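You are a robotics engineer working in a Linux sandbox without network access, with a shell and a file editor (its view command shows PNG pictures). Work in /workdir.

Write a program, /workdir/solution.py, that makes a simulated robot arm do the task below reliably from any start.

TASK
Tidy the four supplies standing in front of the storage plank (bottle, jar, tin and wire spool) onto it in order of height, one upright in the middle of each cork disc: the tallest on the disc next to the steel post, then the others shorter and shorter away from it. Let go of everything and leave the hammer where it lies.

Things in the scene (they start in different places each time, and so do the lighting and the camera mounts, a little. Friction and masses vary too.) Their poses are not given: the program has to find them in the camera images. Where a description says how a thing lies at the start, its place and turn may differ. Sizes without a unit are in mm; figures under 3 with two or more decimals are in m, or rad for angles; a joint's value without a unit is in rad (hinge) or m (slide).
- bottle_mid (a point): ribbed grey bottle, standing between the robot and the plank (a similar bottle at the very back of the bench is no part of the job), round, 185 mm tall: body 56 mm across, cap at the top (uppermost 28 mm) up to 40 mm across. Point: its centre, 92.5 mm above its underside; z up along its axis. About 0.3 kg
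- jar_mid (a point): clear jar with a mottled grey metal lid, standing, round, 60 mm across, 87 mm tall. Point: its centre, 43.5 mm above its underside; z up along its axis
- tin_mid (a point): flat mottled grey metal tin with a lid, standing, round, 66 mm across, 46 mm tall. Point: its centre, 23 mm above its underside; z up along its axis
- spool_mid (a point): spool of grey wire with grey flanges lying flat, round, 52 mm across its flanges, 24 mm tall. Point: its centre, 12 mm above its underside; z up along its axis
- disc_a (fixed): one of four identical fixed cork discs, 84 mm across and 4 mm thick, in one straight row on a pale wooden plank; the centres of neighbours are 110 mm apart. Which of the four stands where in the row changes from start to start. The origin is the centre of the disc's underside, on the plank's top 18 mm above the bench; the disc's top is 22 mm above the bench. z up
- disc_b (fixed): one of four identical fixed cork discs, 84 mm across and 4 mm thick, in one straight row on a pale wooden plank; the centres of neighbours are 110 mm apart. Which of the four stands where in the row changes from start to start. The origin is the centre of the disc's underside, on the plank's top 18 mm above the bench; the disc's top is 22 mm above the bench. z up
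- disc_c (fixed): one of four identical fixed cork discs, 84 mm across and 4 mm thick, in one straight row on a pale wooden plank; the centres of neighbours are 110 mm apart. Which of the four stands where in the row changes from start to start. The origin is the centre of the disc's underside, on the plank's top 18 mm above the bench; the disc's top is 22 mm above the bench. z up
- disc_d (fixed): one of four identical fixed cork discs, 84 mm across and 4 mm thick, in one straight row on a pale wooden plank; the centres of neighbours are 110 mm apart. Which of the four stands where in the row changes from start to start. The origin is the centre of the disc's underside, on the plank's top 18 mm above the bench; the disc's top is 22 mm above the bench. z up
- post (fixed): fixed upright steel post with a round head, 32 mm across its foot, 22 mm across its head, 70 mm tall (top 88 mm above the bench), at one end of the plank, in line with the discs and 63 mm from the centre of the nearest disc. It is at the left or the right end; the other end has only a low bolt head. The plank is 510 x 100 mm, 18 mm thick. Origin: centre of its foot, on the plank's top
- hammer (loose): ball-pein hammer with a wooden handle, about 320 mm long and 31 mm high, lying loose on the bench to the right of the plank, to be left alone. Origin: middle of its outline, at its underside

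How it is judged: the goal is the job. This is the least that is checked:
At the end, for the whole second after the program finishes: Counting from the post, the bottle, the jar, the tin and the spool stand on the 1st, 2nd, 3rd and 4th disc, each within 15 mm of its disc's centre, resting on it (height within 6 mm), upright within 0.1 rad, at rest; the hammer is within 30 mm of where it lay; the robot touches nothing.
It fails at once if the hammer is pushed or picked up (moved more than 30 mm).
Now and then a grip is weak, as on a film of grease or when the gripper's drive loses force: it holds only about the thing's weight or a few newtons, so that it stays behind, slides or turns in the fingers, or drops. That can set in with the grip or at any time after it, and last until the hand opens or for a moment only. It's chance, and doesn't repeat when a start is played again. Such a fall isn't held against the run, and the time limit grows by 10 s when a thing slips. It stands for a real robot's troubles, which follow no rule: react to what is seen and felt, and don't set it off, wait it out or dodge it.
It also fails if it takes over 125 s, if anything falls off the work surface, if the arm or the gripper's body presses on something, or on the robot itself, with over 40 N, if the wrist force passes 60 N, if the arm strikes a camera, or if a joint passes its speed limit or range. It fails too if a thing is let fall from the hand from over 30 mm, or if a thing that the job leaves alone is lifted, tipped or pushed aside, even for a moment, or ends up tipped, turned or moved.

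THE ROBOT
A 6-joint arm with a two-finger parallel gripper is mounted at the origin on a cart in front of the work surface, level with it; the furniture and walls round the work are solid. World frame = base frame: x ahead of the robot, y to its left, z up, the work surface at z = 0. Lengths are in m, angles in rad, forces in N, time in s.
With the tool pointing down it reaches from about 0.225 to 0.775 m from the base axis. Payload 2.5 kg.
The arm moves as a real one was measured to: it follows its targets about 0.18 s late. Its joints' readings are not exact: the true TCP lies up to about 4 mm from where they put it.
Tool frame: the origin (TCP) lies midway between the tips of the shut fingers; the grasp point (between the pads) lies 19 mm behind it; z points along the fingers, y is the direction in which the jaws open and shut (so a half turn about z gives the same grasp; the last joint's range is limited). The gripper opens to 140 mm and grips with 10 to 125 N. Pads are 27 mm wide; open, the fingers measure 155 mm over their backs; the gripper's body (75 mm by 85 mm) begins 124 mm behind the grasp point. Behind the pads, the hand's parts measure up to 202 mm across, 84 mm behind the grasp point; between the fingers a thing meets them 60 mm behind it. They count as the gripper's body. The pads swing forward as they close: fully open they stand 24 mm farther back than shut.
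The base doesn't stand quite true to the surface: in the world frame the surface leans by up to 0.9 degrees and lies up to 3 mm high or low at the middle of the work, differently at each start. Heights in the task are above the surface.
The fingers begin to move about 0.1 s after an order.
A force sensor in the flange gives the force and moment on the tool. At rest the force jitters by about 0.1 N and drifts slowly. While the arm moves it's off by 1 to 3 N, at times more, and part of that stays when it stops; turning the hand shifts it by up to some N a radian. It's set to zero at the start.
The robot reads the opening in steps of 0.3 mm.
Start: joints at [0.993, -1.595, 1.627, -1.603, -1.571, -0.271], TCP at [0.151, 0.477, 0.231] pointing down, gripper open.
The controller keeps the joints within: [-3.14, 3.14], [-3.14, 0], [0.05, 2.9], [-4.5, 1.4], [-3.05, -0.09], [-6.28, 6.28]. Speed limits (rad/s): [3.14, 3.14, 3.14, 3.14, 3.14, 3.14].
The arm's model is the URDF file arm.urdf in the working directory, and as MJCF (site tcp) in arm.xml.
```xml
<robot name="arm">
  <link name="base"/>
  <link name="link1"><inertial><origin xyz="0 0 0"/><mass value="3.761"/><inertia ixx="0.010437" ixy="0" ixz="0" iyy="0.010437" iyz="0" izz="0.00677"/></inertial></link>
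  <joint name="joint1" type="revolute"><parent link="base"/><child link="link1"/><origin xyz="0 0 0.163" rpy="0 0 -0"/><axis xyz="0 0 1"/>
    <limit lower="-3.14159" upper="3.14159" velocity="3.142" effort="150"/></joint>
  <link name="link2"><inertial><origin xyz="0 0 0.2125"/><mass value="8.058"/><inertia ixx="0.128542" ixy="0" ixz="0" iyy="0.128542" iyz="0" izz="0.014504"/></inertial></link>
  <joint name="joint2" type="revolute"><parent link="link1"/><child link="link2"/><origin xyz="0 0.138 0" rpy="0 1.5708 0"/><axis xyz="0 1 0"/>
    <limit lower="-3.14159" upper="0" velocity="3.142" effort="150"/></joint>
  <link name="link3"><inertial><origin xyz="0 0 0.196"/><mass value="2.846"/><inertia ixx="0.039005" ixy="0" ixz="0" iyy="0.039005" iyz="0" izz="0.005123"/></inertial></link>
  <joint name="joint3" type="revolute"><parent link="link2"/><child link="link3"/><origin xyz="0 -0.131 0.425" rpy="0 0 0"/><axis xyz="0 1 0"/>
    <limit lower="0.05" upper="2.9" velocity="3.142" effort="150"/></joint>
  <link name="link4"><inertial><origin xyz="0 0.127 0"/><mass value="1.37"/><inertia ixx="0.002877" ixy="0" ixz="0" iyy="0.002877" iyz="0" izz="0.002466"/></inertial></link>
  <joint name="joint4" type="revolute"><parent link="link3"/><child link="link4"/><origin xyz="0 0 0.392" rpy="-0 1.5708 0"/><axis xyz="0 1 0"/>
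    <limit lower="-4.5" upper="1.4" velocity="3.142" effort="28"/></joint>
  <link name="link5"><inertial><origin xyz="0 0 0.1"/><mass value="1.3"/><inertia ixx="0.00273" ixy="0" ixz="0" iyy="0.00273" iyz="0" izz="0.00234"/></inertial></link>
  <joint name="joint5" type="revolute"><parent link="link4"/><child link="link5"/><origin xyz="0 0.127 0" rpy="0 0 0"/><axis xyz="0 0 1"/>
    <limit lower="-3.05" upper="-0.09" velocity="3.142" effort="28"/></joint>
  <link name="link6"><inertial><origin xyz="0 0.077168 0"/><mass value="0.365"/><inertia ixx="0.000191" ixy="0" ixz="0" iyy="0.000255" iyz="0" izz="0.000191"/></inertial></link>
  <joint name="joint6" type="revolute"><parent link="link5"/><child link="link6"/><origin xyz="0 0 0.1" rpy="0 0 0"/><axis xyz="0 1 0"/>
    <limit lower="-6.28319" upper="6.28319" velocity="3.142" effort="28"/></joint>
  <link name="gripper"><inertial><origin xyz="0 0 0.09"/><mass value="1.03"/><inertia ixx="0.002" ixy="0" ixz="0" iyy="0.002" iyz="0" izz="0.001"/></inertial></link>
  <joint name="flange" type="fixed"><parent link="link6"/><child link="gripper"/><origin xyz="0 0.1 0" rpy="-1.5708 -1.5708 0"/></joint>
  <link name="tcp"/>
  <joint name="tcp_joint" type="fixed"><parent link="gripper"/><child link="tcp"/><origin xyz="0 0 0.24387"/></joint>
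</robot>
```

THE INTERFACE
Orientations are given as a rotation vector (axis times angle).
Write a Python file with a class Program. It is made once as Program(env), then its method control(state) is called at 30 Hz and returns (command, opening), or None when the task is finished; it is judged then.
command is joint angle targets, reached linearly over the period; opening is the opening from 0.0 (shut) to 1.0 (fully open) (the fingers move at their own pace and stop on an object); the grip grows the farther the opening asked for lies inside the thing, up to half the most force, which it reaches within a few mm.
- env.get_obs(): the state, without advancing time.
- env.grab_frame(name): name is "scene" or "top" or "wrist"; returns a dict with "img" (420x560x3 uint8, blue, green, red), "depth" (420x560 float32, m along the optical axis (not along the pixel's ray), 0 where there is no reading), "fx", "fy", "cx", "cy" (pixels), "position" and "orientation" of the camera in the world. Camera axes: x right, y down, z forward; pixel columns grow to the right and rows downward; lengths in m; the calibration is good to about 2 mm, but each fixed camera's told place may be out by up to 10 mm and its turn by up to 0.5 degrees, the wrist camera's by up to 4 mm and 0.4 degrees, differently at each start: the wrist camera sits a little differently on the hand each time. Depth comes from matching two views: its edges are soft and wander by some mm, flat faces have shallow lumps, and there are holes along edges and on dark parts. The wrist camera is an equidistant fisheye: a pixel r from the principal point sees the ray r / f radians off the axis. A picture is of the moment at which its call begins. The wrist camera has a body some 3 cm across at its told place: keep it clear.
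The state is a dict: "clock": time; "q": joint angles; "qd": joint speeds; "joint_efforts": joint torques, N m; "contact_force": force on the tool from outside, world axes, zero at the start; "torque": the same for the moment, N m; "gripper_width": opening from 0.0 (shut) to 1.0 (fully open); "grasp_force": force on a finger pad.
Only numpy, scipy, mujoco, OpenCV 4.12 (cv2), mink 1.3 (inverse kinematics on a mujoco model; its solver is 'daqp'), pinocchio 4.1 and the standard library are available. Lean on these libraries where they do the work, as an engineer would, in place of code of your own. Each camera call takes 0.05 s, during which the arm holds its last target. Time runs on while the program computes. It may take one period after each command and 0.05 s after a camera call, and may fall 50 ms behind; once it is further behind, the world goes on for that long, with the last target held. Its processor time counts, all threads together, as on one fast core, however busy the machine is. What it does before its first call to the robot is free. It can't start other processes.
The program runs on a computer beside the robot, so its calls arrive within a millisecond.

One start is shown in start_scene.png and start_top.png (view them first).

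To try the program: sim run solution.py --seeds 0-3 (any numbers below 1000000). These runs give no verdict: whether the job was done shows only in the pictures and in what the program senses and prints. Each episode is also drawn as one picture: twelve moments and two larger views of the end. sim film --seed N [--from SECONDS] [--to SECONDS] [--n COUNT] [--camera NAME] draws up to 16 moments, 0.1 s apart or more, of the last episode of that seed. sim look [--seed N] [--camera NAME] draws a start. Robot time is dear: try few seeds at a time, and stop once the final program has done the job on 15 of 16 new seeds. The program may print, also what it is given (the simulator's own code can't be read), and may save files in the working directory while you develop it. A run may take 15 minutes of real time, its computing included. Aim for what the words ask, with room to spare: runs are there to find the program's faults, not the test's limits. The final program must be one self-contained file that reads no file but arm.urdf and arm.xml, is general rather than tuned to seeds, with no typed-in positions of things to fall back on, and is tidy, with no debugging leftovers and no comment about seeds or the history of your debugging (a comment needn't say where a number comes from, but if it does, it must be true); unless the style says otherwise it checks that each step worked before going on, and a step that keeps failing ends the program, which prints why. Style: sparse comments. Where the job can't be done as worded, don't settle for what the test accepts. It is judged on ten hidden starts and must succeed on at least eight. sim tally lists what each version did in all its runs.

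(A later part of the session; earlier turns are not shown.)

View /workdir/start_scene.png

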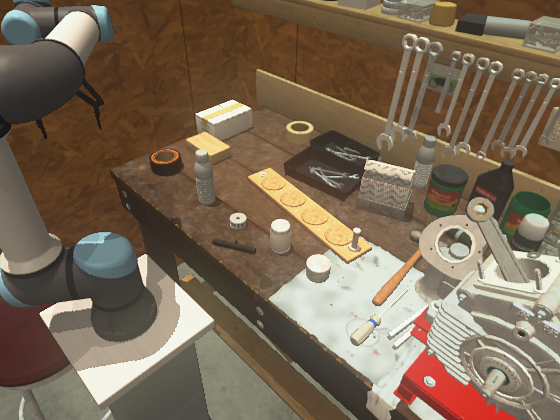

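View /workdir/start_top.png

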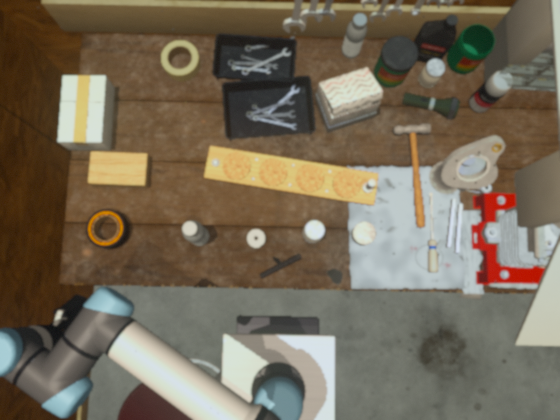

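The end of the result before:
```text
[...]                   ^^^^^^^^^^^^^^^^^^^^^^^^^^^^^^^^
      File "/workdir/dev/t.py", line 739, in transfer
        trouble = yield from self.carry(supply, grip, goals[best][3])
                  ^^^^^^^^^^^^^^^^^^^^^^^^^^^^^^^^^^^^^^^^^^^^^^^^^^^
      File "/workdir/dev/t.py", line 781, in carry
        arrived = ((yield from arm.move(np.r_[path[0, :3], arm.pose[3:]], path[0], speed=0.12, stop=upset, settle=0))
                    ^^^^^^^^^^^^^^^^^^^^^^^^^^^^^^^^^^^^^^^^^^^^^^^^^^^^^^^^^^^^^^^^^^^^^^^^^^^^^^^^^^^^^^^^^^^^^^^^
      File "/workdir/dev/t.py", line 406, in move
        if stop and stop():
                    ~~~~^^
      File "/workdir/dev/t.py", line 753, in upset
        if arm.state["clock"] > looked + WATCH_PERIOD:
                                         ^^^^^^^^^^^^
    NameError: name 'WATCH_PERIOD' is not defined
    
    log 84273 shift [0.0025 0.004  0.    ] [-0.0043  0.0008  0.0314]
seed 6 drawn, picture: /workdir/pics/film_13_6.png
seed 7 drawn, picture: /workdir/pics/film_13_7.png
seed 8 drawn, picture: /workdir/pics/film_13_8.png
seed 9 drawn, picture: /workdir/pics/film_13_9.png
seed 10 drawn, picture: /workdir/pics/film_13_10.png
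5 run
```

```bash
cd /workdir; sed -i 's/^FIRM_GRIP = 25.0/&\nWATCH_PERIOD = 0.3/' solution.py
cat > dev/lint.py <<'E'
import sys,dis,builtins;sys.path.insert(0,'/workdir');import solution as S
def go(c):
    for i in dis.get_instructions(c):
        if i.opname=='LOAD_GLOBAL': assert hasattr(S,i.argval) or hasattr(builtins,i.argval),i.argval
    for k in c.co_consts:
        if hasattr(k,'co_code'): go(k)
go(compile(open(S.__file__).read(),'s','exec'))
E
python3 dev/lint.py && python3 dev/mk.py && sim run dev/t.py --seeds 6-8
```

```text
seed 6: stopped at 59.56 s: the program stopped with an error, or used up its computing time (59.56 s, 1.01 s of it while the program computed)
  peaks (forces smoothed over 0.04 s; joint_speed as a share of its limit): {'wrist_N': 10.39, 'joint_speed': 0.66}
  printed:
    Traceback (most recent call last):
      File "/workdir/dev/t.py", line 815, in control
        pickle.dump((s.log,s.env.fr),open('dev/log_%s.pkl'%k,'wb'))
        ~~~~~~~~~~~^^^^^^^^^^^^^^^^^^^^^^^^^^^^^^^^^^^^^^^^^^^^^^^^
    OSError: [Errno 27] File too large
      9.8 s    spot bottle True [ 0.4302 -0.0507  0.0921] [0. 0. 1.]
     19.5 s  bottle placed
     21.0 s    spot jar True [ 0.5071 -0.1288  0.043 ] [0. 0. 1.]
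     30.9 s  jar placed
     32.4 s    spot tin True [0.497  0.0951 0.0222] [0. 0. 1.]
     43.7 s  tin placed
     45.4 s    spot spool True [0.4819 0.2151 0.012 ] [0. 0. 1.]
     58.3 s  spool placed
     59.5 s  done: bottle 1.0 mm off, jar 1.1 mm off, tin 2.4 mm off, spool 2.5 mm off
    log 68132 shift [0.0009 0.0002 0.    ] [-0.0031  0.0025  0.0267]
seed 7: stopped at 54.13 s: the program stopped with an error, or used up its computing time (54.13 s, 1.02 s of it while the program computed)
  peaks (forces smoothed over 0.04 s; joint_speed as a share of its limit): {'wrist_N': 14.71, 'joint_speed': 0.68}
  printed:
    Traceback (most recent call last):
      File "/workdir/dev/t.py", line 815, in control
        pickle.dump((s.log,s.env.fr),open('dev/log_%s.pkl'%k,'wb'))
        ~~~~~~~~~~~^^^^^^^^^^^^^^^^^^^^^^^^^^^^^^^^^^^^^^^^^^^^^^^^
    OSError: [Errno 27] File too large
      9.3 s    spot bottle True [ 0.4938 -0.0423  0.093 ] [0. 0. 1.]
     18.0 s  bottle placed
     19.3 s    spot jar True [ 0.4397 -0.1644  0.0432] [0. 0. 1.]
     30.0 s  jar placed
     31.5 s    spot tin True [0.4156 0.2352 0.0226] [0. 0. 1.]
     41.4 s  tin placed
     42.8 s    spot spool True [0.4362 0.0701 0.0119] [0. 0. 1.]
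     52.7 s  spool placed
     54.1 s  done: bottle 1.7 mm off, jar 2.6 mm off, tin 1.4 mm off, spool 0.2 mm off
    log 64693 shift [0.0006 0.0037 0.    ] [0.0009 0.0044 0.0302]
seed 8: stopped at 63.31 s: the program stopped with an error, or used up its computing time (63.31 s, 1.02 s of it while the program computed)
  peaks (forces smoothed over 0.04 s; joint_speed as a share of its limit): {'wrist_N': 13.41, 'joint_speed': 0.68}
  printed:
    Traceback (most recent call last):
      File "/workdir/dev/t.py", line 815, in control
        pickle.dump((s.log,s.env.fr),open('dev/log_%s.pkl'%k,'wb'))
        ~~~~~~~~~~~^^^^^^^^^^^^^^^^^^^^^^^^^^^^^^^^^^^^^^^^^^^^^^^^
    OSError: [Errno 27] File too large
      9.5 s    spot bottle True [ 0.4542 -0.337   0.091 ] [0. 0. 1.]
     22.6 s  bottle placed
     24.4 s    spot jar True [ 0.4806 -0.1175  0.0426] [0. 0. 1.]
     35.3 s  jar placed
     36.8 s    spot tin True [0.3995 0.1258 0.0222] [0. 0. 1.]
     40.5 s    hold tin True top [  1.6   0.  -35.4] ax -0.000 w 0.0635 F 63 z 0.028
     47.7 s  tin placed
     49.5 s    spot spool True [0.3503 0.2411 0.012 ] [0. 0. 1.]
     62.0 s  spool placed
     63.3 s  done: bottle 0.4 mm off, jar 1.7 mm off, tin 2.6 mm off, spool 2.5 mm off
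    log 09751 shift [0.0015 0.0033 0.    ] [0.0025 0.0017 0.0217]
seed 6 drawn, picture: /workdir/pics/film_16_6.png
seed 7 drawn, picture: /workdir/pics/film_16_7.png
seed 8 drawn, picture: /workdir/pics/film_16_8.png
3 run
```

```bash
cd /workdir; rm dev/log_{68132,64693,09751,82568,84273,22205}.pkl; python3 - <<'E'
s=open('dev/mk.py').read()
s=s.replace("f=s.e.grab_frame(n);s.fr.append((n,s.p.arm.state,f));return f","f=s.e.grab_frame(n);s.last=(n,s.p.arm.state,f)\n        if s.p.arm.pose[2]>.225 and not s.p.arm.holding(): s.fr.append(s.last)\n        return f")
s=s.replace("<45: s.say(","<45: s.env.fr.append(s.env.last);s.say(").replace(">.0015",">.0025")
s=s.replace("(s.log,s.env.fr)","(s.log,s.env.fr[:28])")
open('dev/mk.py','w').write(s)
E
ls -la dev; cat > dev/lay.py <<'E'
_Q=Program
class Program(_Q):
    laid=[]
    def tidy(s,su):
        if su.name not in s.laid:
            s.laid=s.laid+[su.name];arm=s.arm
            yield from s.locate(su,s.plank.across())
            c=su.centre+plane_z(s.bench,su.centre)*UP+max(.012,.15*su.height)*UP
            P=[np.r_[c+.012*hand_rotation(y,-np.pi/4)[:,2],y,-np.pi/4] for y in np.arange(-1.5,1.6,.25)]
            p=P[s.roomiest(P,2*su.radius,su)]
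            arm.opening=2*su.radius+.026
            yield from arm.move(np.r_[p[:2],.245,p[3:]],settle=0);yield from arm.move(p,speed=.25)
            yield from arm.grasp(2*su.radius)
            yield from arm.move(np.r_[p[:2],.245,p[3:]],settle=0)
            rng=np.random.default_rng(int(c[0]*1e3));H=s.obstacles(su)
            for i in range(500):
                y=rng.uniform(-2,2);su.centre=np.r_[rng.uniform(.42,.5),rng.uniform(-.2,.3),su.radius];su.axis=np.r_[heading(y),0]
                if H[su.footprint(.005)].max()>.005: continue
                c=su.centre+plane_z(s.bench,su.centre)*UP+max(.012,.15*su.height)*su.axis
                q=np.r_[c+.012*hand_rotation(y,np.pi/4)[:,2],y,np.pi/4]
                if s.roomiest([q],2*su.radius+.02,su) is not None: break
            s.say(f'LAY {su.name} {su.centre} {su.axis}')
            yield from arm.move(np.r_[q[:2],.245,q[3:]],settle=0);yield from arm.move(q+[0,0,.008,0,0],speed=.3);yield from arm.touch_down(q[2]-.006)
            yield from arm.release(2*su.radius+.026);yield from s.withdraw()
            su.axis=UP;su.centre=su.centre+[.03,-.03,0]
        yield from super().tidy(su)
E
python3 dev/mk.py dev/lay.py && sim run dev/t.py --seeds 9
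```

```text
total 182104
drwxr-xr-x 2 agent agent     4096 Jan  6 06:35 .
drwxr-xr-x 4 agent agent     4096 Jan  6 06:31 ..
-rw-r--r-- 1 agent agent      831 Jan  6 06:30 an.py
-rw-r--r-- 1 agent agent      286 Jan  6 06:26 ed.py
-rw-r--r-- 1 agent agent      414 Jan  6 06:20 fr.py
-rw-r--r-- 1 agent agent      339 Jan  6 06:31 lint.py
-rw-r--r-- 1 agent agent 40418828 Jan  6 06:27 log_52922.pkl
-rw-r--r-- 1 agent agent 43795899 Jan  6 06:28 log_82664.pkl
-rw-r--r-- 1 agent agent 40346804 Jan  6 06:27 log_83678.pkl
-rw-r--r-- 1 agent agent 42045308 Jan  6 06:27 log_86506.pkl
-rw-r--r-- 1 agent agent     1832 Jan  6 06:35 mk.py
-rw-r--r-- 1 agent agent      925 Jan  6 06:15 off.py
-rw-r--r-- 1 agent agent  6587362 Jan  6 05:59 p0.pkl
-rw-r--r-- 1 agent agent 13175161 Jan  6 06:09 p1_1799215791.pkl
-rw-r--r-- 1 agent agent      425 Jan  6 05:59 probe0.py
-rw-r--r-- 1 agent agent     1508 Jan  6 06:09 probe1.py
-rw-r--r-- 1 agent agent      390 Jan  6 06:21 rp.py
-rw-r--r-- 1 agent agent    37942 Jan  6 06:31 t.py
-rw-r--r-- 1 agent agent      399 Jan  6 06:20 tr.py
-rw-r--r-- 1 agent agent      796 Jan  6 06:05 u.py
seed 9: ran (136.07 s, 1.49 s of it while the program computed)
  peaks (forces smoothed over 0.04 s; joint_speed as a share of its limit): {'wrist_N': 15.02, 'joint_speed': 0.72}
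  printed:
      9.0 s    spot bottle True [ 0.4329 -0.0206  0.0922] [0. 0. 1.]
     13.2 s  LAY bottle [ 0.4654 -0.0842  0.028 ] [-0.1672  0.9859  0.    ]
     21.2 s    spot bottle True [ 0.4556 -0.0863  0.0264] [-0.1238  0.9922  0.0168]
     22.1 s    spot bottle True [ 0.4562 -0.0862  0.0262] [-0.1255  0.9919  0.0185]
     38.5 s  bottle placed
     41.1 s    spot jar True [ 0.4866 -0.2563  0.0424] [0. 0. 1.]
     45.8 s  LAY jar [ 0.4385 -0.1059  0.03  ] [ 0.126 -0.992  0.   ]
     54.2 s    spot jar True [ 0.4266 -0.1072  0.027 ] [ 0.2001 -0.9763 -0.0829]
     55.1 s    spot jar True [ 0.4252 -0.1015  0.0274] [ 0.1874 -0.9805 -0.0594]
     55.7 s    spot jar True [ 0.4267 -0.1084  0.0269] [-0.2075  0.9757  0.0697]
     56.3 s    spot jar True [ 0.4267 -0.1073  0.0269] [ 0.1956 -0.9785 -0.0652]
     72.0 s  jar placed
     73.2 s    spot tin True [0.414  0.0944 0.0222] [0. 0. 1.]
     78.1 s  LAY tin [ 0.4589 -0.1839  0.033 ] [-0.2419 -0.9703  0.    ]
     86.5 s    spot tin True [ 0.4579 -0.1814  0.0312] [-0.2375 -0.971   0.0272]
     87.3 s    spot tin True [ 0.4576 -0.1827  0.031 ] [-0.2412 -0.9698  0.0359]
    102.8 s  tin placed
    104.3 s    spot spool True [0.4189 0.2319 0.012 ] [0. 0. 1.]
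    109.3 s  LAY spool [ 0.4952 -0.1712  0.026 ] [0.6327 0.7744 0.    ]
    117.6 s    spot spool True [ 0.5117 -0.1833  0.0216] [ 0.6213  0.7833 -0.0199]
    118.3 s    spot spool True [ 0.5109 -0.1837  0.0217] [-0.6462 -0.7625  0.0316]
    133.0 s  spool placed
    134.4 s  done: bottle 5.2 mm off, jar 2.8 mm off, tin 2.9 mm off, spool 4.8 mm off
    log 82568 shift [ 0.0016  0.0007 -0.    ] [ 0.0005 -0.0037  0.027 ]
seed 9 drawn, picture: /workdir/pics/film_17_9.png
1 run
```

View /workdir/pics/film_17_9.png

```bash
cd /workdir; rm -f dev/log_{52922,83678,86506}.pkl; python3 - <<'E'
import sys;sys.path.insert(0,'dev')
from rp import *
p,L,F=load(82568)
T=np.array([f[1]['clock'] for f in F]);print(T)
a=[];b=[]
for t,c,ax in((56.3,[.4267,-.1073,.03],[.1956,-.9785,0]),(87.3,[.4576,-.1827,.033],[-.2412,-.97,0]),(118.3,[.511,-.1835,.026],[.63,.775,0])):
    p.env.i=i=int(np.argmin(abs(T-t)));a.append(cv2.resize(F[i][2]['img'][70:180,230:340],(500,500),interpolation=cv2.INTER_CUBIC))
    P=p.wrist_view(p.wrist_shot()).points-c;al=P@ax;sd=P@np.cross(ax,UP);k=(abs(al)<.06)&(abs(sd)<.015)&(P[:,2]>0)
    o=np.zeros((300,500,3),np.uint8);o[(299-np.hypot(sd,P[:,2])[k]*8000).astype(int),(250+al[k]*4000).astype(int)]=255;b.append(o)
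c=[cv2.resize(F[int(np.argmin(abs(T-t)))][2]['img'][70:180,230:340],(375,375),interpolation=cv2.INTER_CUBIC) for t in (41.1,72,73.2,102.8)]
cv2.imwrite('/tmp/c.png',np.vstack([np.hstack(a),np.hstack(b),np.hstack(c)]))
E
```

View /tmp/c.png

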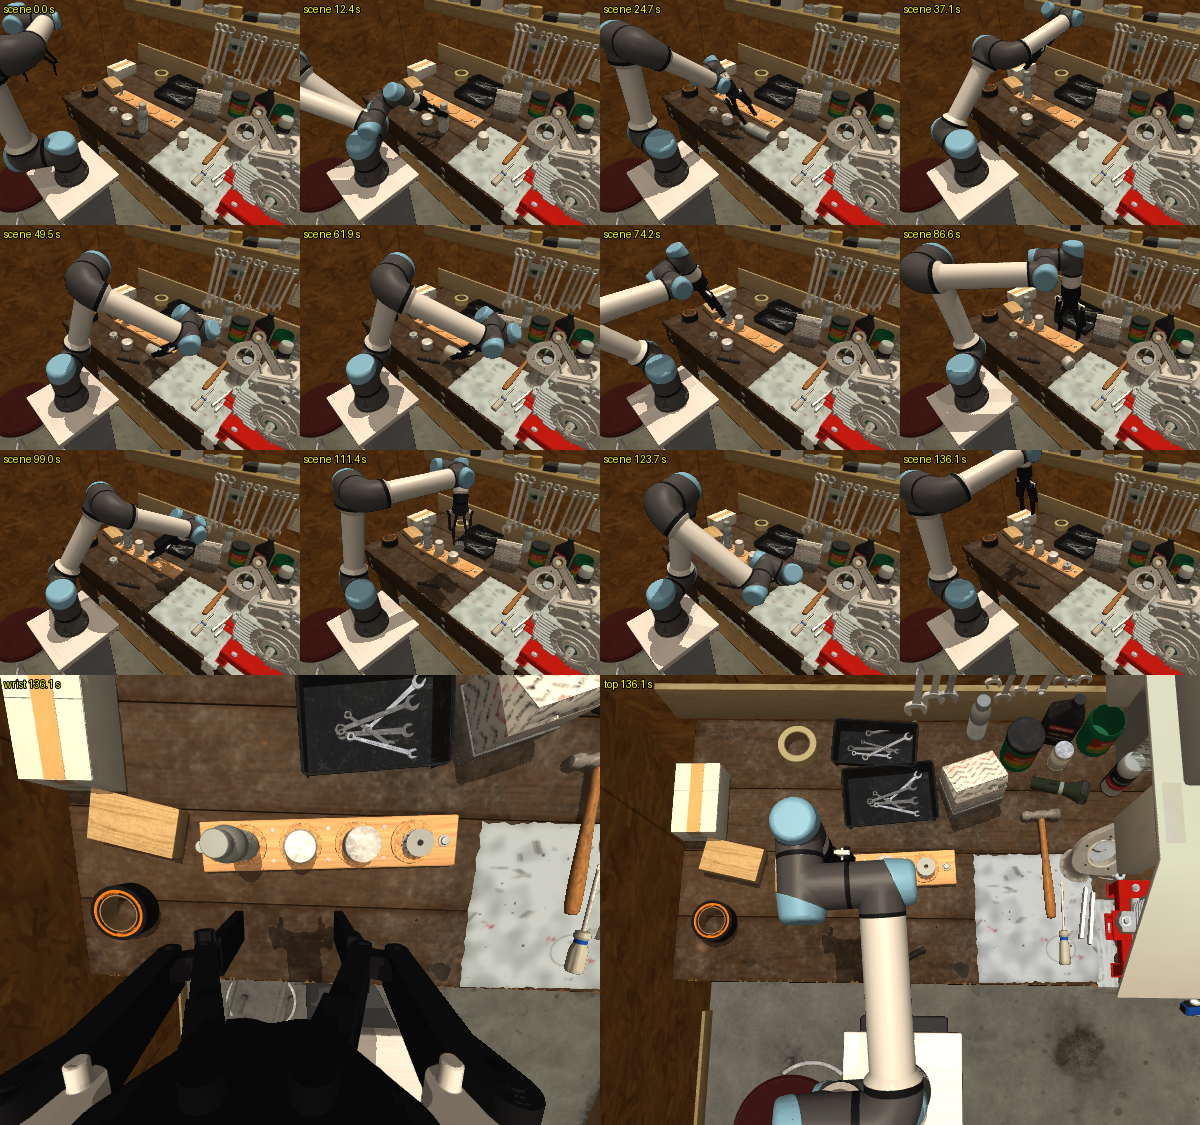

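```text
[  0.       0.       0.       2.8583   5.9083   7.2583   8.9667  21.2167  22.0667  38.5333  41.1083  54.1917  55.075   55.6917  56.3083  71.975   73.25
  86.4667  87.3167 102.85   104.3167 117.6    118.35   133.025  134.375 ]
```

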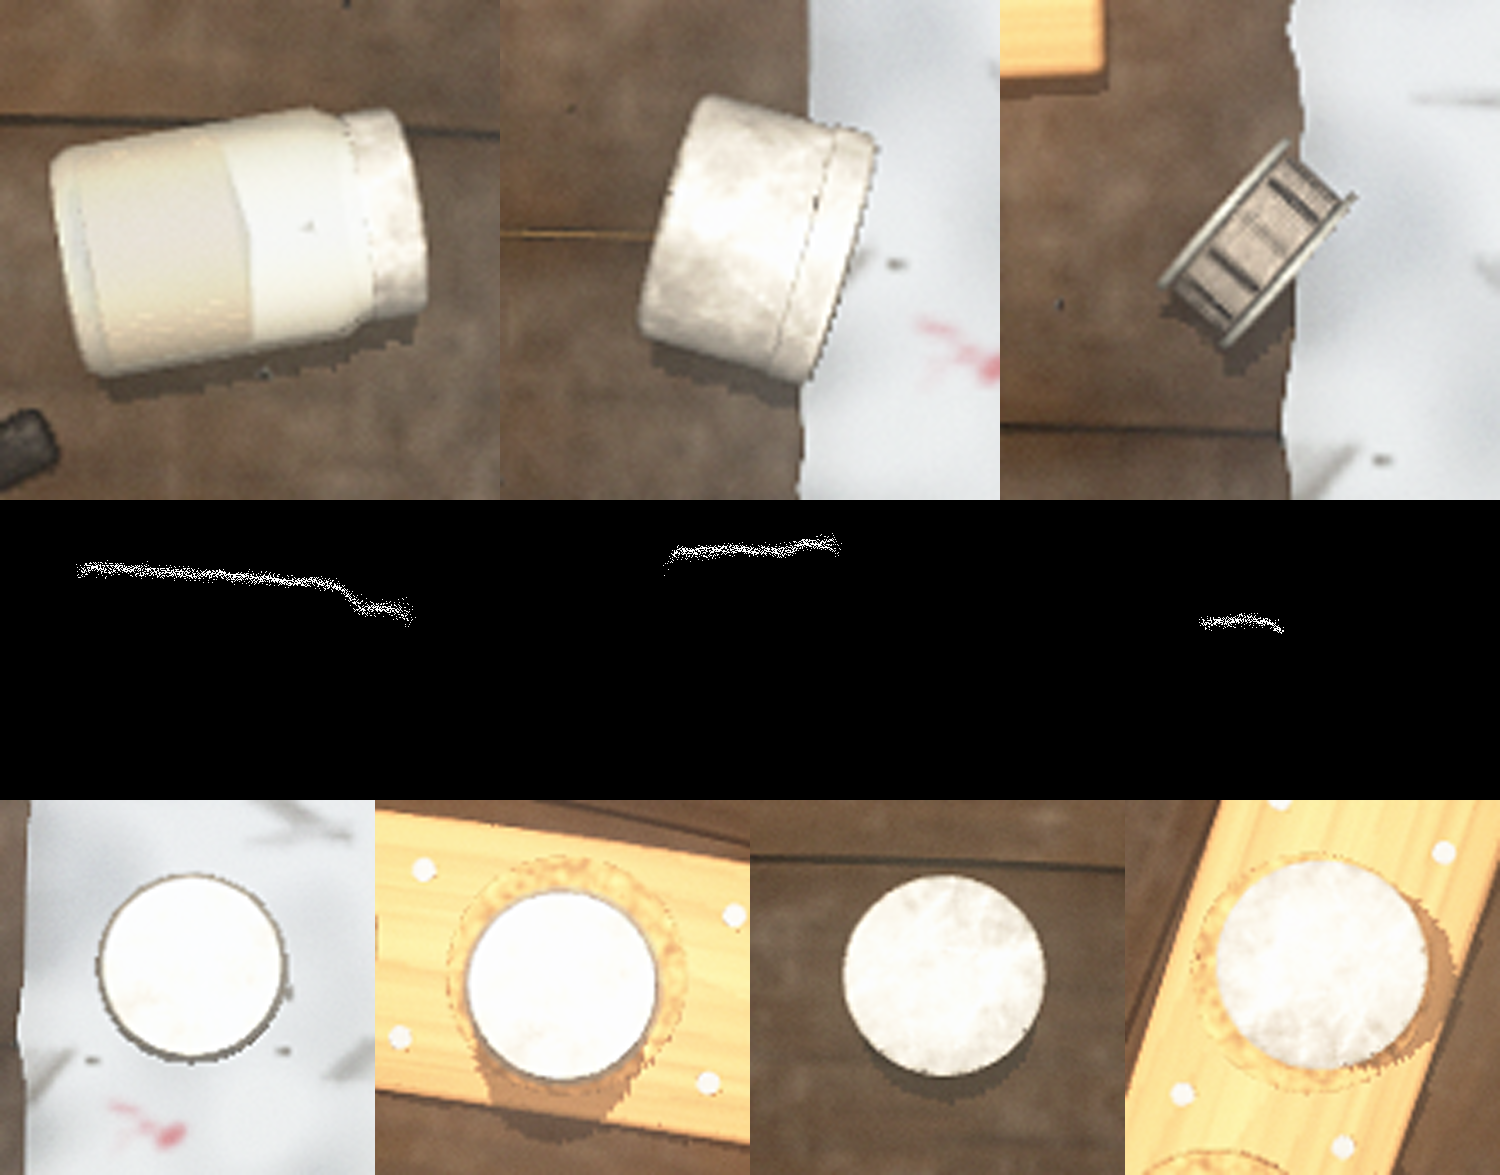

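```bash
cd /workdir; PYTHONPATH=dev python3 - <<'E'
from ed import *
rep("    cap_height: float = 0.0\n","    shoulder: tuple = (0.0, 0.001)  # span below the top over which top_radius becomes radius\n")
rep('''np.interp(top - along, [self.cap_height, 1.8 * self.cap_height + 1e-6],
                           [self.top_radius, self.radius])''',"np.interp(top - along, self.shoulder, [self.top_radius, self.radius])")
between("        self.supplies = [","        self.arm = Arm",'''        self.supplies = [
            Supply("bottle", 0.028, 0.185, top_radius=0.019, grip_depth=0.028, shoulder=(0.028, 0.050)),
            Supply("jar", 0.030, 0.087, top_radius=0.027, grip_depth=0.050, shoulder=(0.014, 0.020)),
            Supply("tin", 0.032, 0.046, top_radius=0.033, grip_depth=0.036, shoulder=(0.010, 0.013)),
            Supply("spool", 0.026, 0.024, top_radius=0.026, grip_depth=0.019)]
''')
rep('''    def footprint(self''','''    def grip_width(self):
        return 2 * max(self.top_radius, np.interp(self.grip_depth, self.shoulder, [self.top_radius, self.radius]))

    def footprint(self''')
rep("2 * (supply.top_radius if by_top else supply.radius)","supply.grip_width() if by_top else 2 * supply.radius")
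rep('''        supply.centre, supply.axis = pose
''','''        supply.centre, supply.axis = pose
        supply.centre[2] = max(supply.centre[2], supply.peak() - supply.centre[2])
''')
rep("layers = [(0.0, 0.0135,","layers = [(-0.002, 0.0135,")
rep("return self.width() > self.opening + 0.002",'return self.width() > self.opening + 0.002 or self.state["grasp_force"] > 3')
between("    def can_reach(","    def command(",'''    def skeleton(self, q):
        """Points along the arm's links, from the shoulder to the TCP."""
        self.config.update(q)
        joints = np.vstack([self.config.data.xpos[1:], self.config.data.site("tcp").xpos])
        return np.linspace(joints[:-1], joints[1:], 5).reshape(-1, 3)

    def keep_clear_of(self, points):
        """Notes the points too tall for the height map, apart from those on the arm itself."""
        points = points[(points[:, 2] > MAP_CEILING) & (points[:, 2] < 1.0)][::10]
        self.tall_things = KDTree(points[KDTree(self.skeleton(self.q)).query(points)[0] > 0.2])

    def can_reach(self, pose):
        q = self.solve(pose, self.q, 25)
        if q is None or q[2] < 0.35 or abs(np.sin(q[4])) < 0.4:
            return False
        return self.tall_things.query(self.skeleton(q))[0].min() > 0.1

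''')
rep("from scipy.spatial.transform","from scipy.spatial import KDTree\nfrom scipy.spatial.transform")
rep("        self.forces = deque(maxlen=8)\n","        self.tall_things = None\n        self.forces = deque(maxlen=8)\n")
rep("MAP_ORIGIN, MAP_SHAPE = np.array([0.24, -0.60]), (330, 600)","MAP_ORIGIN, MAP_SHAPE, MAP_CEILING = np.array([0.24, -0.60]), (330, 600), 0.225")
rep("(z < TRAVEL_HEIGHT - 0.02)","(z < MAP_CEILING)")
between("    def top_view(","    def calibrate(",'''    def fixed_points(self, camera, count):
        frames = [self.env.grab_frame(camera) for _ in range(count)]
        frame = dict(frames[0], depth=np.median([f["depth"] for f in frames], axis=0))
        return Rotation.from_rotvec(frame["orientation"]).apply(camera_points(frame, fisheye=False)) + frame["position"]

''')
rep('''        top = self.top_view()
''','''        overhead = self.fixed_points("top", 3)
        self.arm.keep_clear_of(np.vstack([overhead, self.fixed_points("scene", 1)]))
        top = View(overhead)
''')
rep('''        if not (yield from arm.move(np.r_[arm.pose[:2], TRAVEL_HEIGHT, arm.pose[3:]], stop=arm.bumped, settle=0)):
            raise Failure("the hand caught on something while rising")
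''','''        for _ in range(3):
            if (yield from arm.move(np.r_[arm.pose[:2], TRAVEL_HEIGHT, arm.pose[3:]], stop=arm.bumped, settle=0)):
                return
        raise Failure("the hand keeps catching on something while rising")
''')
rep('''        """Lowers slowly until something pushes back, at most to z."""''','''        """Lowers the held thing slowly until something pushes back, at most to z."""''')
rep("while self.pose[2] > z and self.forces","while self.holding() and self.pose[2] > z and self.forces")
rep('''        if (yield from arm.move(goal + [0, 0, 0.006, 0, 0], speed=0.07, stop=arm.bumped)):
            yield from arm.touch_down(goal[2] - 0.006)
''','''        yield from arm.move(goal + [0, 0, 0.006, 0, 0], speed=0.05, stop=lambda: arm.bumped() or not arm.holding())
        yield from arm.touch_down(goal[2] - 0.006)
''')
rep('''            return (not arm.holding() or arm.bumped() or (was_firm and not arm.firm())
                    or np.linalg.norm((grip.base - base) * [0.4, 0, 1]) > 0.006)
''','''            slide = np.linalg.norm((grip.base - base) * [0.4, 0, 1])
            if not arm.holding() or arm.bumped() or slide > 0.8 * CARRY_GAP:
                return True
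            # For lesser trouble, stop only where the supply can be set down.
            return ((slide > 0.006 or (was_firm and not arm.firm()))
                    and np.linalg.norm(arm.in_world(base)[:2] - supply.disc) > DISC_RADIUS
                    and self.level_ground(supply, grip) is not None)
''')
rep('''    def locate(self, point):
        return self.pose[:3] + hand_rotation(*self.pose[3:]) @ point
''','''    def in_world(self, point):
        position, rotation = self.tool()
        return position + rotation @ point
''')
rep("supply.centre = arm.locate(","supply.centre = arm.in_world(")
rep("self.arm.locate(","self.arm.in_world(")
save()
E
sed -i "s/            n,st,f=F\[s.i\]/            if n=='scene' and F[s.i][0]!=n: return pickle.load(open('dev\/p0.pkl','rb'))['scene']\n&/" dev/rp.py
python3 dev/lint.py; python3 - <<'E'
import sys;sys.path.insert(0,'dev')
from rp import *
p,L,F=load(82568)
T=np.array([f[1]['clock'] for f in F])
for k,ts in enumerate([(9,21.2,22,38.5),(41.1,54.2,55,55.7,56.3,72),(73.2,86.5,87.3,102.8),(104.3,117.6,118.3,133)]):
  for t in ts:
    p.env.i=int(np.argmin(abs(T-t)));s=p.supplies[k];v=p.wrist_view(p.wrist_shot());p.bench=v.bench;r=p.spot(v,s);p.remember(v);g=p.plan_grip(s)
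    G=[p.standing_pose(s.seat(),g,y) for y in p.plank.across()+np.radians(np.arange(-180,181,10))] if g else None
    b=p.roomiest(G,g.width,s) if g else None
    print(t,s.name,r,s.centre,s.axis,g and g.pose,b is not None and G[b])
for x in (.35,.45,.55,.65,.72): print(x,[round(p.arm.tall_things.query(p.arm.skeleton(q))[0].min(),2).item() if (q:=p.arm.solve(np.r_[x,y,.245,0,0],p.arm.q,25)) is not None else None for y in (.45,.3,0,-.2,-.3,-.35,-.4)], [p.arm.can_reach(np.r_[x,y,.245,0,0]) for y in (.45,.35,.25)])
E
```

```text
9 bottle True [ 0.4329 -0.0206  0.0925] [0. 0. 1.] [ 0.4329 -0.0206  0.1573  0.0539  0.    ] [ 0.5773  0.2758  0.1749  0.0539 -0.    ]
21.2 bottle True [ 0.4557 -0.0865  0.0296] [-0.1238  0.9922  0.0168] [ 0.4533 -0.0673  0.0226 -1.4466 -0.777 ] [ 0.5706  0.2809  0.1306 -0.6442  0.777 ]
22 bottle True [ 0.4562 -0.0863  0.0297] [-0.1254  0.9919  0.0184] [ 0.4538 -0.0672  0.0223 -1.445  -0.7762] [ 0.5706  0.2809  0.1303 -0.6442  0.7762]
38.5 bottle True [0.5813 0.2753 0.1144] [-0.003  -0.0001  1.    ] [0.5811 0.2753 0.1767 0.0539 0.    ] [0.5772 0.2727 0.1768 0.0539 0.003 ]
41.1 jar True [ 0.4866 -0.2563  0.0435] [0. 0. 1.] [ 0.4866 -0.2563  0.039   0.0539  0.    ] [ 0.5833  0.166   0.0577  1.1011 -0.    ]
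54.2 jar True [ 0.4258 -0.1036  0.0319] [ 0.1989 -0.979  -0.044 ] [ 0.4267 -0.1079  0.0246 -1.3704  0.8074] [ 0.5905  0.1707  0.0678  0.5775 -0.8074]
55 jar True [ 0.4257 -0.1045  0.0315] [ 0.1899 -0.9812 -0.0345] [ 0.4266 -0.1088  0.0238 -1.3797  0.8027] [ 0.5905  0.1707  0.0671  0.5775 -0.8027]
55.7 jar True [ 0.4258 -0.1042  0.0316] [ 0.1998 -0.9792 -0.0365] [ 0.4267 -0.1085  0.0238 -1.3695  0.8036] [ 0.5905  0.1707  0.0671  0.5775 -0.8036]
56.3 jar True [ 0.4261 -0.1047  0.0314] [ 0.1915 -0.9809 -0.0329] [ 0.4269 -0.109   0.0237 -1.378   0.8018] [ 0.5905  0.1707  0.0671  0.5775 -0.8018]
72 jar True [0.5818 0.1641 0.0652] [ 0.0036 -0.002   1.    ] [0.5817 0.1642 0.0566 1.1011 0.    ] [0.5836 0.165  0.0568 1.1011 0.0001]
73.2 tin True [0.414  0.0944 0.023 ] [0. 0. 1.] [0.414  0.0944 0.0096 0.0539 0.    ] [ 0.5892  0.0562  0.0287  0.9266 -0.    ]
86.5 tin True [ 0.4577 -0.1825  0.0321] [-0.2434 -0.9699 -0.004 ] [ 0.4568 -0.1859  0.0255  1.3249 -0.7874] [ 0.5859  0.064   0.0472 -1.1678  0.7874]
87.3 tin True [ 0.4577 -0.1823  0.0321] [-0.2425 -0.9701  0.0041] [ 0.4569 -0.1858  0.0252  1.3259 -0.7834] [ 0.5859  0.064   0.0468 -1.1678  0.7834]
102.8 tin True [0.5855 0.05   0.0439] [ 0.0034 -0.0048  1.    ] [0.5854 0.0501 0.0302 0.9266 0.    ] [0.5896 0.0557 0.0312 0.9266 0.0018]
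104.3 spool True [0.4189 0.2319 0.012 ] [0. 0. 1.] [0.4189 0.2319 0.0038 0.0539 0.    ] [ 0.5951 -0.0537  0.0254 -0.6442 -0.    ]
117.6 spool True [ 0.5117 -0.1833  0.0262] [ 0.6213  0.7833 -0.0199] [ 0.5138 -0.1806  0.0187  0.9002  0.7953] [ 0.6003 -0.0468  0.0366  0.9266 -0.7953]
118.3 spool True [ 0.5109 -0.1837  0.0264] [-0.6462 -0.7625  0.0316] [ 0.5085 -0.1865  0.0191  0.8678 -0.7696] [ 0.5913 -0.0611  0.0362  1.1011  0.7696]
133 spool True [ 0.5956 -0.0559  0.0332] [ 0.0087 -0.0034  1.    ] [ 0.5956 -0.0559  0.0261 -0.6442  0.    ] [ 0.5965 -0.052   0.0269 -0.6442 -0.009 ]
0.35 [0.39, 0.54, 0.54, 0.36, 0.27, 0.22, 0.18] [np.True_, np.True_, np.True_]
0.45 [0.39, 0.49, 0.49, 0.32, 0.24, 0.19, 0.14] [np.True_, np.True_, np.True_]
0.55 [0.39, 0.39, 0.39, 0.27, 0.18, 0.14, 0.11] [np.True_, np.True_, np.True_]
0.65 [0.29, 0.29, 0.29, 0.25, 0.15, 0.11, 0.06] [np.True_, np.True_, np.True_]
0.72 [None, 0.22, 0.22, 0.23, 0.17, 0.13, None] [False, False, np.True_]
```

```bash
cd /workdir; sed -i 's/\[0\].min() > 0.1$/[0].min() > 0.09/' solution.py; python3 dev/lint.py && python3 dev/mk.py && sim run dev/t.py --seeds 10 | grep -v "spot.*True.*0. 0. 1" | tee /tmp/o; grep -q done: /tmp/o && sim run dev/t.py --seeds 11-15 | grep -v "spot.*True.*0. 0. 1"
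```

```text
seed 10: ran (64.04 s, 1.34 s of it while the program computed)
  peaks (forces smoothed over 0.04 s; joint_speed as a share of its limit): {'wrist_N': 12.36, 'joint_speed': 0.67}
  printed:
     20.0 s  bottle placed
     34.0 s  jar placed
     45.6 s  tin placed
     61.1 s  spool placed
     62.4 s  done: bottle 0.5 mm off, jar 0.9 mm off, tin 2.5 mm off, spool 3.5 mm off
    log 84273 shift [ 0.0025  0.0041 -0.    ] [-0.0042  0.0008  0.0309]
seed 10 drawn, picture: /workdir/pics/film_18_10.png
1 run
seed 11: ran (66.52 s, 1.35 s of it while the program computed)
  peaks (forces smoothed over 0.04 s; joint_speed as a share of its limit): {'wrist_N': 11.45, 'joint_speed': 0.67}
  printed:
     18.6 s  bottle placed
     25.9 s  jar: the fingers got no firm hold
     36.5 s  jar placed
     51.4 s  tin placed
     63.4 s  spool placed
     64.8 s  done: bottle 1.6 mm off, jar 1.8 mm off, tin 2.4 mm off, spool 2.4 mm off
    log 52538 shift [ 0.0036  0.0013 -0.    ] [0.0046 0.0016 0.0262]
seed 12: ran (75.6 s, 1.45 s of it while the program computed)
  peaks (forces smoothed over 0.04 s; joint_speed as a share of its limit): {'wrist_N': 11.98, 'joint_speed': 0.73}
  printed:
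     18.9 s  bottle placed
     30.9 s  jar placed
     38.2 s  tin: the fingers got no firm hold
     43.9 s  tin: the fingers got no firm hold
     49.6 s  tin: the fingers got no firm hold
     59.6 s  tin placed
     72.5 s  spool placed
     73.9 s  done: bottle 0.5 mm off, jar 2.0 mm off, tin 2.2 mm off, spool 2.3 mm off
    log 00021 shift [-0.0003  0.0015  0.    ] [-0.004   0.0015  0.0221]
seed 13: ran (58.8 s, 1.47 s of it while the program computed)
  peaks (forces smoothed over 0.04 s; joint_speed as a share of its limit): {'wrist_N': 13.6, 'joint_speed': 0.68}
  printed:
     18.5 s  bottle placed
     31.0 s  jar placed
     42.4 s  tin placed
     55.8 s  spool placed
     57.1 s  done: bottle 0.3 mm off, jar 2.0 mm off, tin 2.3 mm off, spool 3.4 mm off
    log 18248 shift [ 0.0018 -0.0001  0.    ] [ 0.0023 -0.0034  0.0255]
seed 14: ran (59.9 s, 1.42 s of it while the program computed)
  peaks (forces smoothed over 0.04 s; joint_speed as a share of its limit): {'wrist_N': 11.27, 'joint_speed': 0.7}
  printed:
     18.5 s  bottle placed
     30.9 s  jar placed
     45.2 s  tin placed
     56.9 s  spool placed
     58.2 s  done: bottle 0.9 mm off, jar 1.2 mm off, tin 2.6 mm off, spool 2.9 mm off
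    log 31792 shift [ 0.0026  0.0004 -0.    ] [-0.0038 -0.0008  0.0245]
seed 15: ran (59.93 s, 1.38 s of it while the program computed)
  peaks (forces smoothed over 0.04 s; joint_speed as a share of its limit): {'wrist_N': 13.9, 'joint_speed': 0.65}
  printed:
     19.0 s  bottle placed
     32.0 s  jar placed
     43.7 s  tin placed
     57.0 s  spool placed
     58.3 s  done: bottle 1.6 mm off, jar 2.3 mm off, tin 2.4 mm off, spool 1.3 mm off
    log 15413 shift [-0.0008  0.0049  0.    ] [-0.0036  0.0071  0.0259]
seed 11 drawn, picture: /workdir/pics/film_23_11.png
seed 12 drawn, picture: /workdir/pics/film_23_12.png
seed 13 drawn, picture: /workdir/pics/film_23_13.png
seed 14 drawn, picture: /workdir/pics/film_23_14.png
seed 15 drawn, picture: /workdir/pics/film_23_15.png
5 run
```

```bash
cd /workdir; cat > dev/g.py <<'E'
import sys;from u import *
import itertools
for k in sys.argv[1:]:
  L,F=pickle.load(open(f'/workdir/dev/log_{k}.pkl','rb'));print(k)
  for on,g in itertools.groupby(L,lambda l:'grasp' in l[3] or 'carry' in l[3]):
    if not on: continue
    g=list(g);out=[];last=0
    for st,p,o,nm in g:
        if abs(st['grasp_force']-last)>4: last=st['grasp_force'];out.append('%.2f:%.0f/%.1f/%.0f'%(st['clock'],last,st['gripper_width']*140,st['contact_force'][2]))
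    print(' ',*out[:24],'end %.2f'%g[-1][0]['clock'])
E
python3 dev/g.py 00021 52538 82664 18248 31792 15413 84273; python3 dev/tr.py 00021 35.3 36.2 1;  python3 dev/tr.py 00021 54 55 1
```

```text
00021
  11.65:13/36.8/3 11.68:36/35.5/4 11.72:61/34.1/7 end 17.00
  23.67:11/58.9/6 23.70:38/57.5/8 23.73:62/56.4/10 end 28.73
  35.57:20/65.2/4 35.60:51/63.8/9 35.63:63/63.2/8 35.80:19/65.2/0 35.83:9/65.5/1 end 35.87
  41.25:20/65.2/4 41.28:51/63.8/9 41.32:63/63.2/8 41.45:47/64.1/1 41.48:28/64.6/2 41.55:24/64.9/3 end 41.55
  46.90:20/65.2/4 46.93:51/63.8/10 46.97:63/63.2/8 47.10:47/64.1/1 47.13:15/65.2/0 47.17:8/65.5/1 end 47.20
  52.58:20/65.2/3 52.62:51/63.8/9 52.65:63/63.2/8 end 57.33
  63.83:13/50.9/6 63.87:38/49.5/10 63.90:61/48.1/12 end 70.27
52538
  12.28:18/37.1/1 12.31:44/35.8/4 12.34:61/34.9/5 end 16.68
  23.35:13/58.9/5 23.38:41/57.5/8 23.42:62/56.6/8 23.55:55/56.4/4 23.62:25/57.8/0 23.65:12/58.3/1 end 23.65
  29.23:6/58.6/6 29.27:35/57.2/8 29.30:62/56.1/9 end 34.27
  41.12:21/65.2/4 41.16:54/63.8/8 41.19:62/63.5/8 end 49.14
  56.54:14/50.9/3 56.58:39/49.5/7 56.61:62/48.4/9 end 61.08
82664
  11.97:61/35.2/4 end 16.17
  23.70:63/56.4/8 end 29.80
  36.67:62/63.8/8 end 44.27
  56.45:62/48.4/8 end 61.28
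18248
  12.48:18/37.1/1 12.52:43/35.8/4 12.55:61/34.6/5 end 16.60
  23.42:11/58.9/5 23.45:39/57.5/8 23.48:62/56.4/10 end 28.80
  35.46:20/65.2/5 35.49:52/63.8/10 35.52:62/63.5/9 end 40.11
  46.74:14/50.9/7 46.77:39/49.5/11 46.81:61/48.4/13 end 53.46
31792
  12.52:18/37.1/3 12.55:43/35.8/3 12.58:61/34.6/5 end 16.63
  23.46:13/58.9/2 23.49:41/57.5/6 23.52:63/56.6/8 end 28.69
  35.35:20/65.2/3 35.38:52/63.8/8 35.42:63/63.5/8 end 42.90
  49.29:14/50.9/4 49.33:38/49.5/7 49.36:61/48.1/10 end 54.67
15413
  11.90:20/37.1/6 11.93:43/35.8/8 11.97:61/34.6/9 end 17.07
  24.02:9/58.9/6 24.05:36/57.2/7 24.08:62/56.1/10 end 29.78
  36.43:20/65.2/7 36.47:51/63.8/11 36.50:62/63.2/10 end 41.43
  48.17:13/50.9/7 48.21:37/49.5/10 48.24:61/48.1/13 end 54.69
84273
  11.82:15/36.8/4 11.85:39/35.5/6 11.88:61/34.4/7 end 18.08
  25.38:12/58.9/4 25.41:42/57.5/7 25.44:62/56.6/7 end 31.77
  38.42:21/65.2/5 38.46:54/63.8/9 38.49:62/63.5/8 end 43.36
  50.42:12/50.9/5 50.45:38/49.5/9 50.48:61/48.1/11 end 58.82
35.30 [ 0.4895 -0.1015  0.0128] 0.0127 F [-0.2  1.3  0.1] w 83.0/73.5 g 0.0 idy/transfer/grasp/ramp_jaws
35.33 [ 0.4895 -0.1015  0.0128] 0.0127 F [-0.1  1.4  0.1] w 80.6/71.2 g 0.0 idy/transfer/grasp/ramp_jaws
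35.37 [ 0.4895 -0.1015  0.0128] 0.0127 F [-0.2  1.5  0.1] w 78.4/68.9 g 0.0 idy/transfer/grasp/ramp_jaws
35.40 [ 0.4895 -0.1015  0.0128] 0.0127 F [-0.1  1.4  0.1] w 76.2/66.6 g 0.0 idy/transfer/grasp/ramp_jaws
35.43 [ 0.4895 -0.1015  0.0127] 0.0127 F [-0.1  1.4  0.3] w 73.7/64.2 g 0.0 idy/transfer/grasp/ramp_jaws
35.47 [ 0.4895 -0.1015  0.0128] 0.0127 F [-0.1  1.4  0.1] w 71.5/61.9 g 0.0 idy/transfer/grasp/ramp_jaws
35.50 [ 0.4895 -0.1015  0.0127] 0.0127 F [-0.2  1.5  0.1] w 69.0/59.6 g 0.0 idy/transfer/grasp/ramp_jaws
35.53 [ 0.4895 -0.1015  0.0127] 0.0127 F [0.1 1.  0.6] w 66.8/57.3 g 0.1 idy/transfer/grasp/ramp_jaws
35.57 [ 0.4897 -0.1016  0.0129] 0.0127 F [-0.1  2.4  3.9] w 65.2/55.0 g 19.8 idy/transfer/grasp/ramp_jaws
35.60 [ 0.4899 -0.1017  0.0132] 0.0127 F [-2.2  3.1  9.4] w 63.8/55.0 g 50.9 tidy/transfer/grasp/wait
35.63 [ 0.49   -0.1017  0.0133] 0.0127 F [-1.1  2.3  8. ] w 63.2/55.0 g 63.1 tidy/transfer/grasp/wait
35.67 [ 0.49   -0.1017  0.0133] 0.0127 F [-1.   2.4  8.5] w 63.2/55.0 g 63.1 tidy/transfer/grasp/wait
35.70 [ 0.49   -0.1017  0.0133] 0.0127 F [-0.9  2.4  8.5] w 63.2/55.0 g 63.1 tidy/transfer/grasp/wait
35.73 [ 0.49   -0.1017  0.0132] 0.0127 F [-0.1  2.3  6.5] w 63.2/55.0 g 63.8 tidy/transfer/grasp/wait
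35.77 [ 0.49   -0.1017  0.0132] 0.0127 F [-0.4  2.4  7.1] w 63.2/55.0 g 63.9 tidy/transfer/grasp/wait
35.80 [ 0.4898 -0.1016  0.013 ] 0.0127 F [0.3 1.8 0.1] w 65.2/55.0 g 19.2 tidy/transfer/grasp/wait
35.83 [ 0.4896 -0.1015  0.0129] 0.0127 F [0.2 1.9 1.1] w 65.5/55.0 g 8.5 tidy/transfer/grasp/wait
35.87 [ 0.4896 -0.1015  0.0128] 0.0127 F [0.2 1.9 1. ] w 65.7/55.0 g 6.4 tidy/transfer/grasp/wait
35.90 [ 0.4896 -0.1015  0.0128] 0.0127 F [0.1 1.9 1. ] w 65.7/55.0 g 6.0 y/transfer/release/ramp_jaws
35.93 [ 0.4896 -0.1015  0.0128] 0.0127 F [0.2 1.8 1. ] w 65.7/57.1 g 5.8 y/transfer/release/ramp_jaws
35.97 [ 0.4896 -0.1015  0.0128] 0.0127 F [0.1 1.7 1. ] w 65.7/59.2 g 5.8 y/transfer/release/ramp_jaws
36.00 [ 0.4896 -0.1015  0.0128] 0.0127 F [0.1 1.8 1. ] w 65.7/61.3 g 5.8 y/transfer/release/ramp_jaws
36.03 [ 0.4896 -0.1015  0.0128] 0.0127 F [0.2 1.8 1. ] w 65.7/63.4 g 5.8 y/transfer/release/ramp_jaws
36.07 [ 0.49   -0.1017  0.0133] 0.0127 F [-0.3  3.5  2.5] w 63.2/65.5 g 63.7 y/transfer/release/ramp_jaws
36.10 [ 0.49   -0.1017  0.0132] 0.0127 F [0.6 2.4 6.6] w 63.2/67.5 g 64.1 y/transfer/release/ramp_jaws
36.13 [ 0.49   -0.1017  0.0132] 0.0127 F [0.3 2.6 6.2] w 63.2/69.6 g 64.2 y/transfer/release/ramp_jaws
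36.17 [ 0.49   -0.1017  0.0132] 0.0127 F [1.  2.2 4. ] w 63.8/71.7 g 52.3 y/transfer/release/ramp_jaws
36.20 [ 0.4897 -0.1016  0.013 ] 0.0127 F [-0.1  2.3 -0.3] w 65.5/92.0 g 12.7 tidy/transfer/release/wait
54.00 [ 0.4925 -0.0985  0.0504] 0.0507 F [-0.9  1.4 -1.2] w 63.2/55.0 g 63.1 /transfer/carry/move/step_to
54.03 [ 0.4934 -0.0977  0.0505] 0.0507 F [-0.4  1.9 -0.5] w 63.2/55.0 g 63.1 /transfer/carry/move/step_to
54.07 [ 0.4947 -0.0967  0.0505] 0.0507 F [-0.9  1.7 -0.5] w 63.2/55.0 g 63.1 /transfer/carry/move/step_to
54.10 [ 0.4963 -0.0954  0.0505] 0.0507 F [-1.1  1.2 -0.3] w 63.2/55.0 g 63.1 /transfer/carry/move/step_to
54.13 [ 0.4984 -0.0938  0.0506] 0.0506 F [-0.9  1.8 -0.7] w 63.2/55.0 g 63.1 /transfer/carry/move/step_to
54.17 [ 0.5007 -0.092   0.0506] 0.0506 F [-1.   1.9 -0.8] w 63.2/55.0 g 63.1 /transfer/carry/move/step_to
54.25 [ 0.5077 -0.0866  0.0507] 0.0506 F [ 0.8  2.2 -0.8] w 63.2/55.0 g 63.1 /transfer/carry/move/step_to
54.28 [ 0.5102 -0.0846  0.0506] 0.0506 F [ 0.3  1.8 -0.5] w 63.2/55.0 g 63.1 /transfer/carry/move/step_to
54.32 [ 0.5127 -0.0826  0.0506] 0.0506 F [-0.8  1.2 -0.9] w 63.2/55.0 g 63.1 /transfer/carry/move/step_to
54.35 [ 0.5155 -0.0803  0.0506] 0.0505 F [-0.8  1.  -1.4] w 63.2/55.0 g 63.1 /transfer/carry/move/step_to
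54.38 [ 0.5187 -0.0778  0.0506] 0.0505 F [-1.   1.2 -0.8] w 63.2/55.0 g 63.1 /transfer/carry/move/step_to
54.42 [ 0.5224 -0.0749  0.0506] 0.0505 F [-0.2  1.4 -0.5] w 63.2/55.0 g 63.1 /transfer/carry/move/step_to
54.45 [ 0.5264 -0.0718  0.0506] 0.0505 F [-1.   1.7 -1.1] w 63.2/55.0 g 63.1 /transfer/carry/move/step_to
54.48 [ 0.5306 -0.0685  0.0506] 0.0505 F [-1.   2.  -0.4] w 63.2/55.0 g 63.1 /transfer/carry/move/step_to
54.57 [ 0.5417 -0.0598  0.0506] 0.0504 F [ 2.3  2.7 -0.8] w 63.2/55.0 g 63.1 /transfer/carry/move/step_to
54.60 [ 0.5454 -0.0568  0.0506] 0.0504 F [ 0.4  1.9 -1. ] w 63.2/55.0 g 63.1 /transfer/carry/move/step_to
54.63 [ 0.5489 -0.054   0.0505] 0.0504 F [ 0.1  1.4 -1.2] w 63.2/55.0 g 63.1 /transfer/carry/move/step_to
54.67 [ 0.5526 -0.0509  0.0505] 0.0504 F [ 0.   1.  -0.7] w 63.2/55.0 g 63.1 /transfer/carry/move/step_to
54.70 [ 0.5567 -0.0477  0.0505] 0.0504 F [-0.1  1.6 -1. ] w 63.2/55.0 g 63.1 /transfer/carry/move/step_to
54.73 [ 0.561  -0.0443  0.0505] 0.0503 F [ 0.1  0.5 -1.5] w 63.2/55.0 g 63.1 /transfer/carry/move/step_to
54.77 [ 0.5655 -0.0408  0.0505] 0.0503 F [ 0.  -0.1 -1.2] w 63.2/55.0 g 63.1 /transfer/carry/move/step_to
54.80 [ 0.5702 -0.0372  0.0505] 0.0503 F [-0.4  1.  -1.3] w 63.2/55.0 g 63.1 /transfer/carry/move/step_to
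54.88 [ 0.5813 -0.0283  0.0505] 0.0503 F [ 1.   2.4 -1.8] w 63.2/55.0 g 63.1 /transfer/carry/move/step_to
54.92 [ 0.5849 -0.0254  0.0504] 0.0503 F [ 1.3  2.  -1.8] w 63.2/55.0 g 63.1 /transfer/carry/move/step_to
54.95 [ 0.5881 -0.0227  0.0503] 0.0502 F [ 0.5  2.7 -0.9] w 63.2/55.0 g 63.1 /transfer/carry/move/step_to
54.98 [ 0.5914 -0.02    0.0503] 0.0502 F [ 1.6  1.3 -1.2] w 63.2/55.0 g 63.1 /transfer/carry/move/step_to
```

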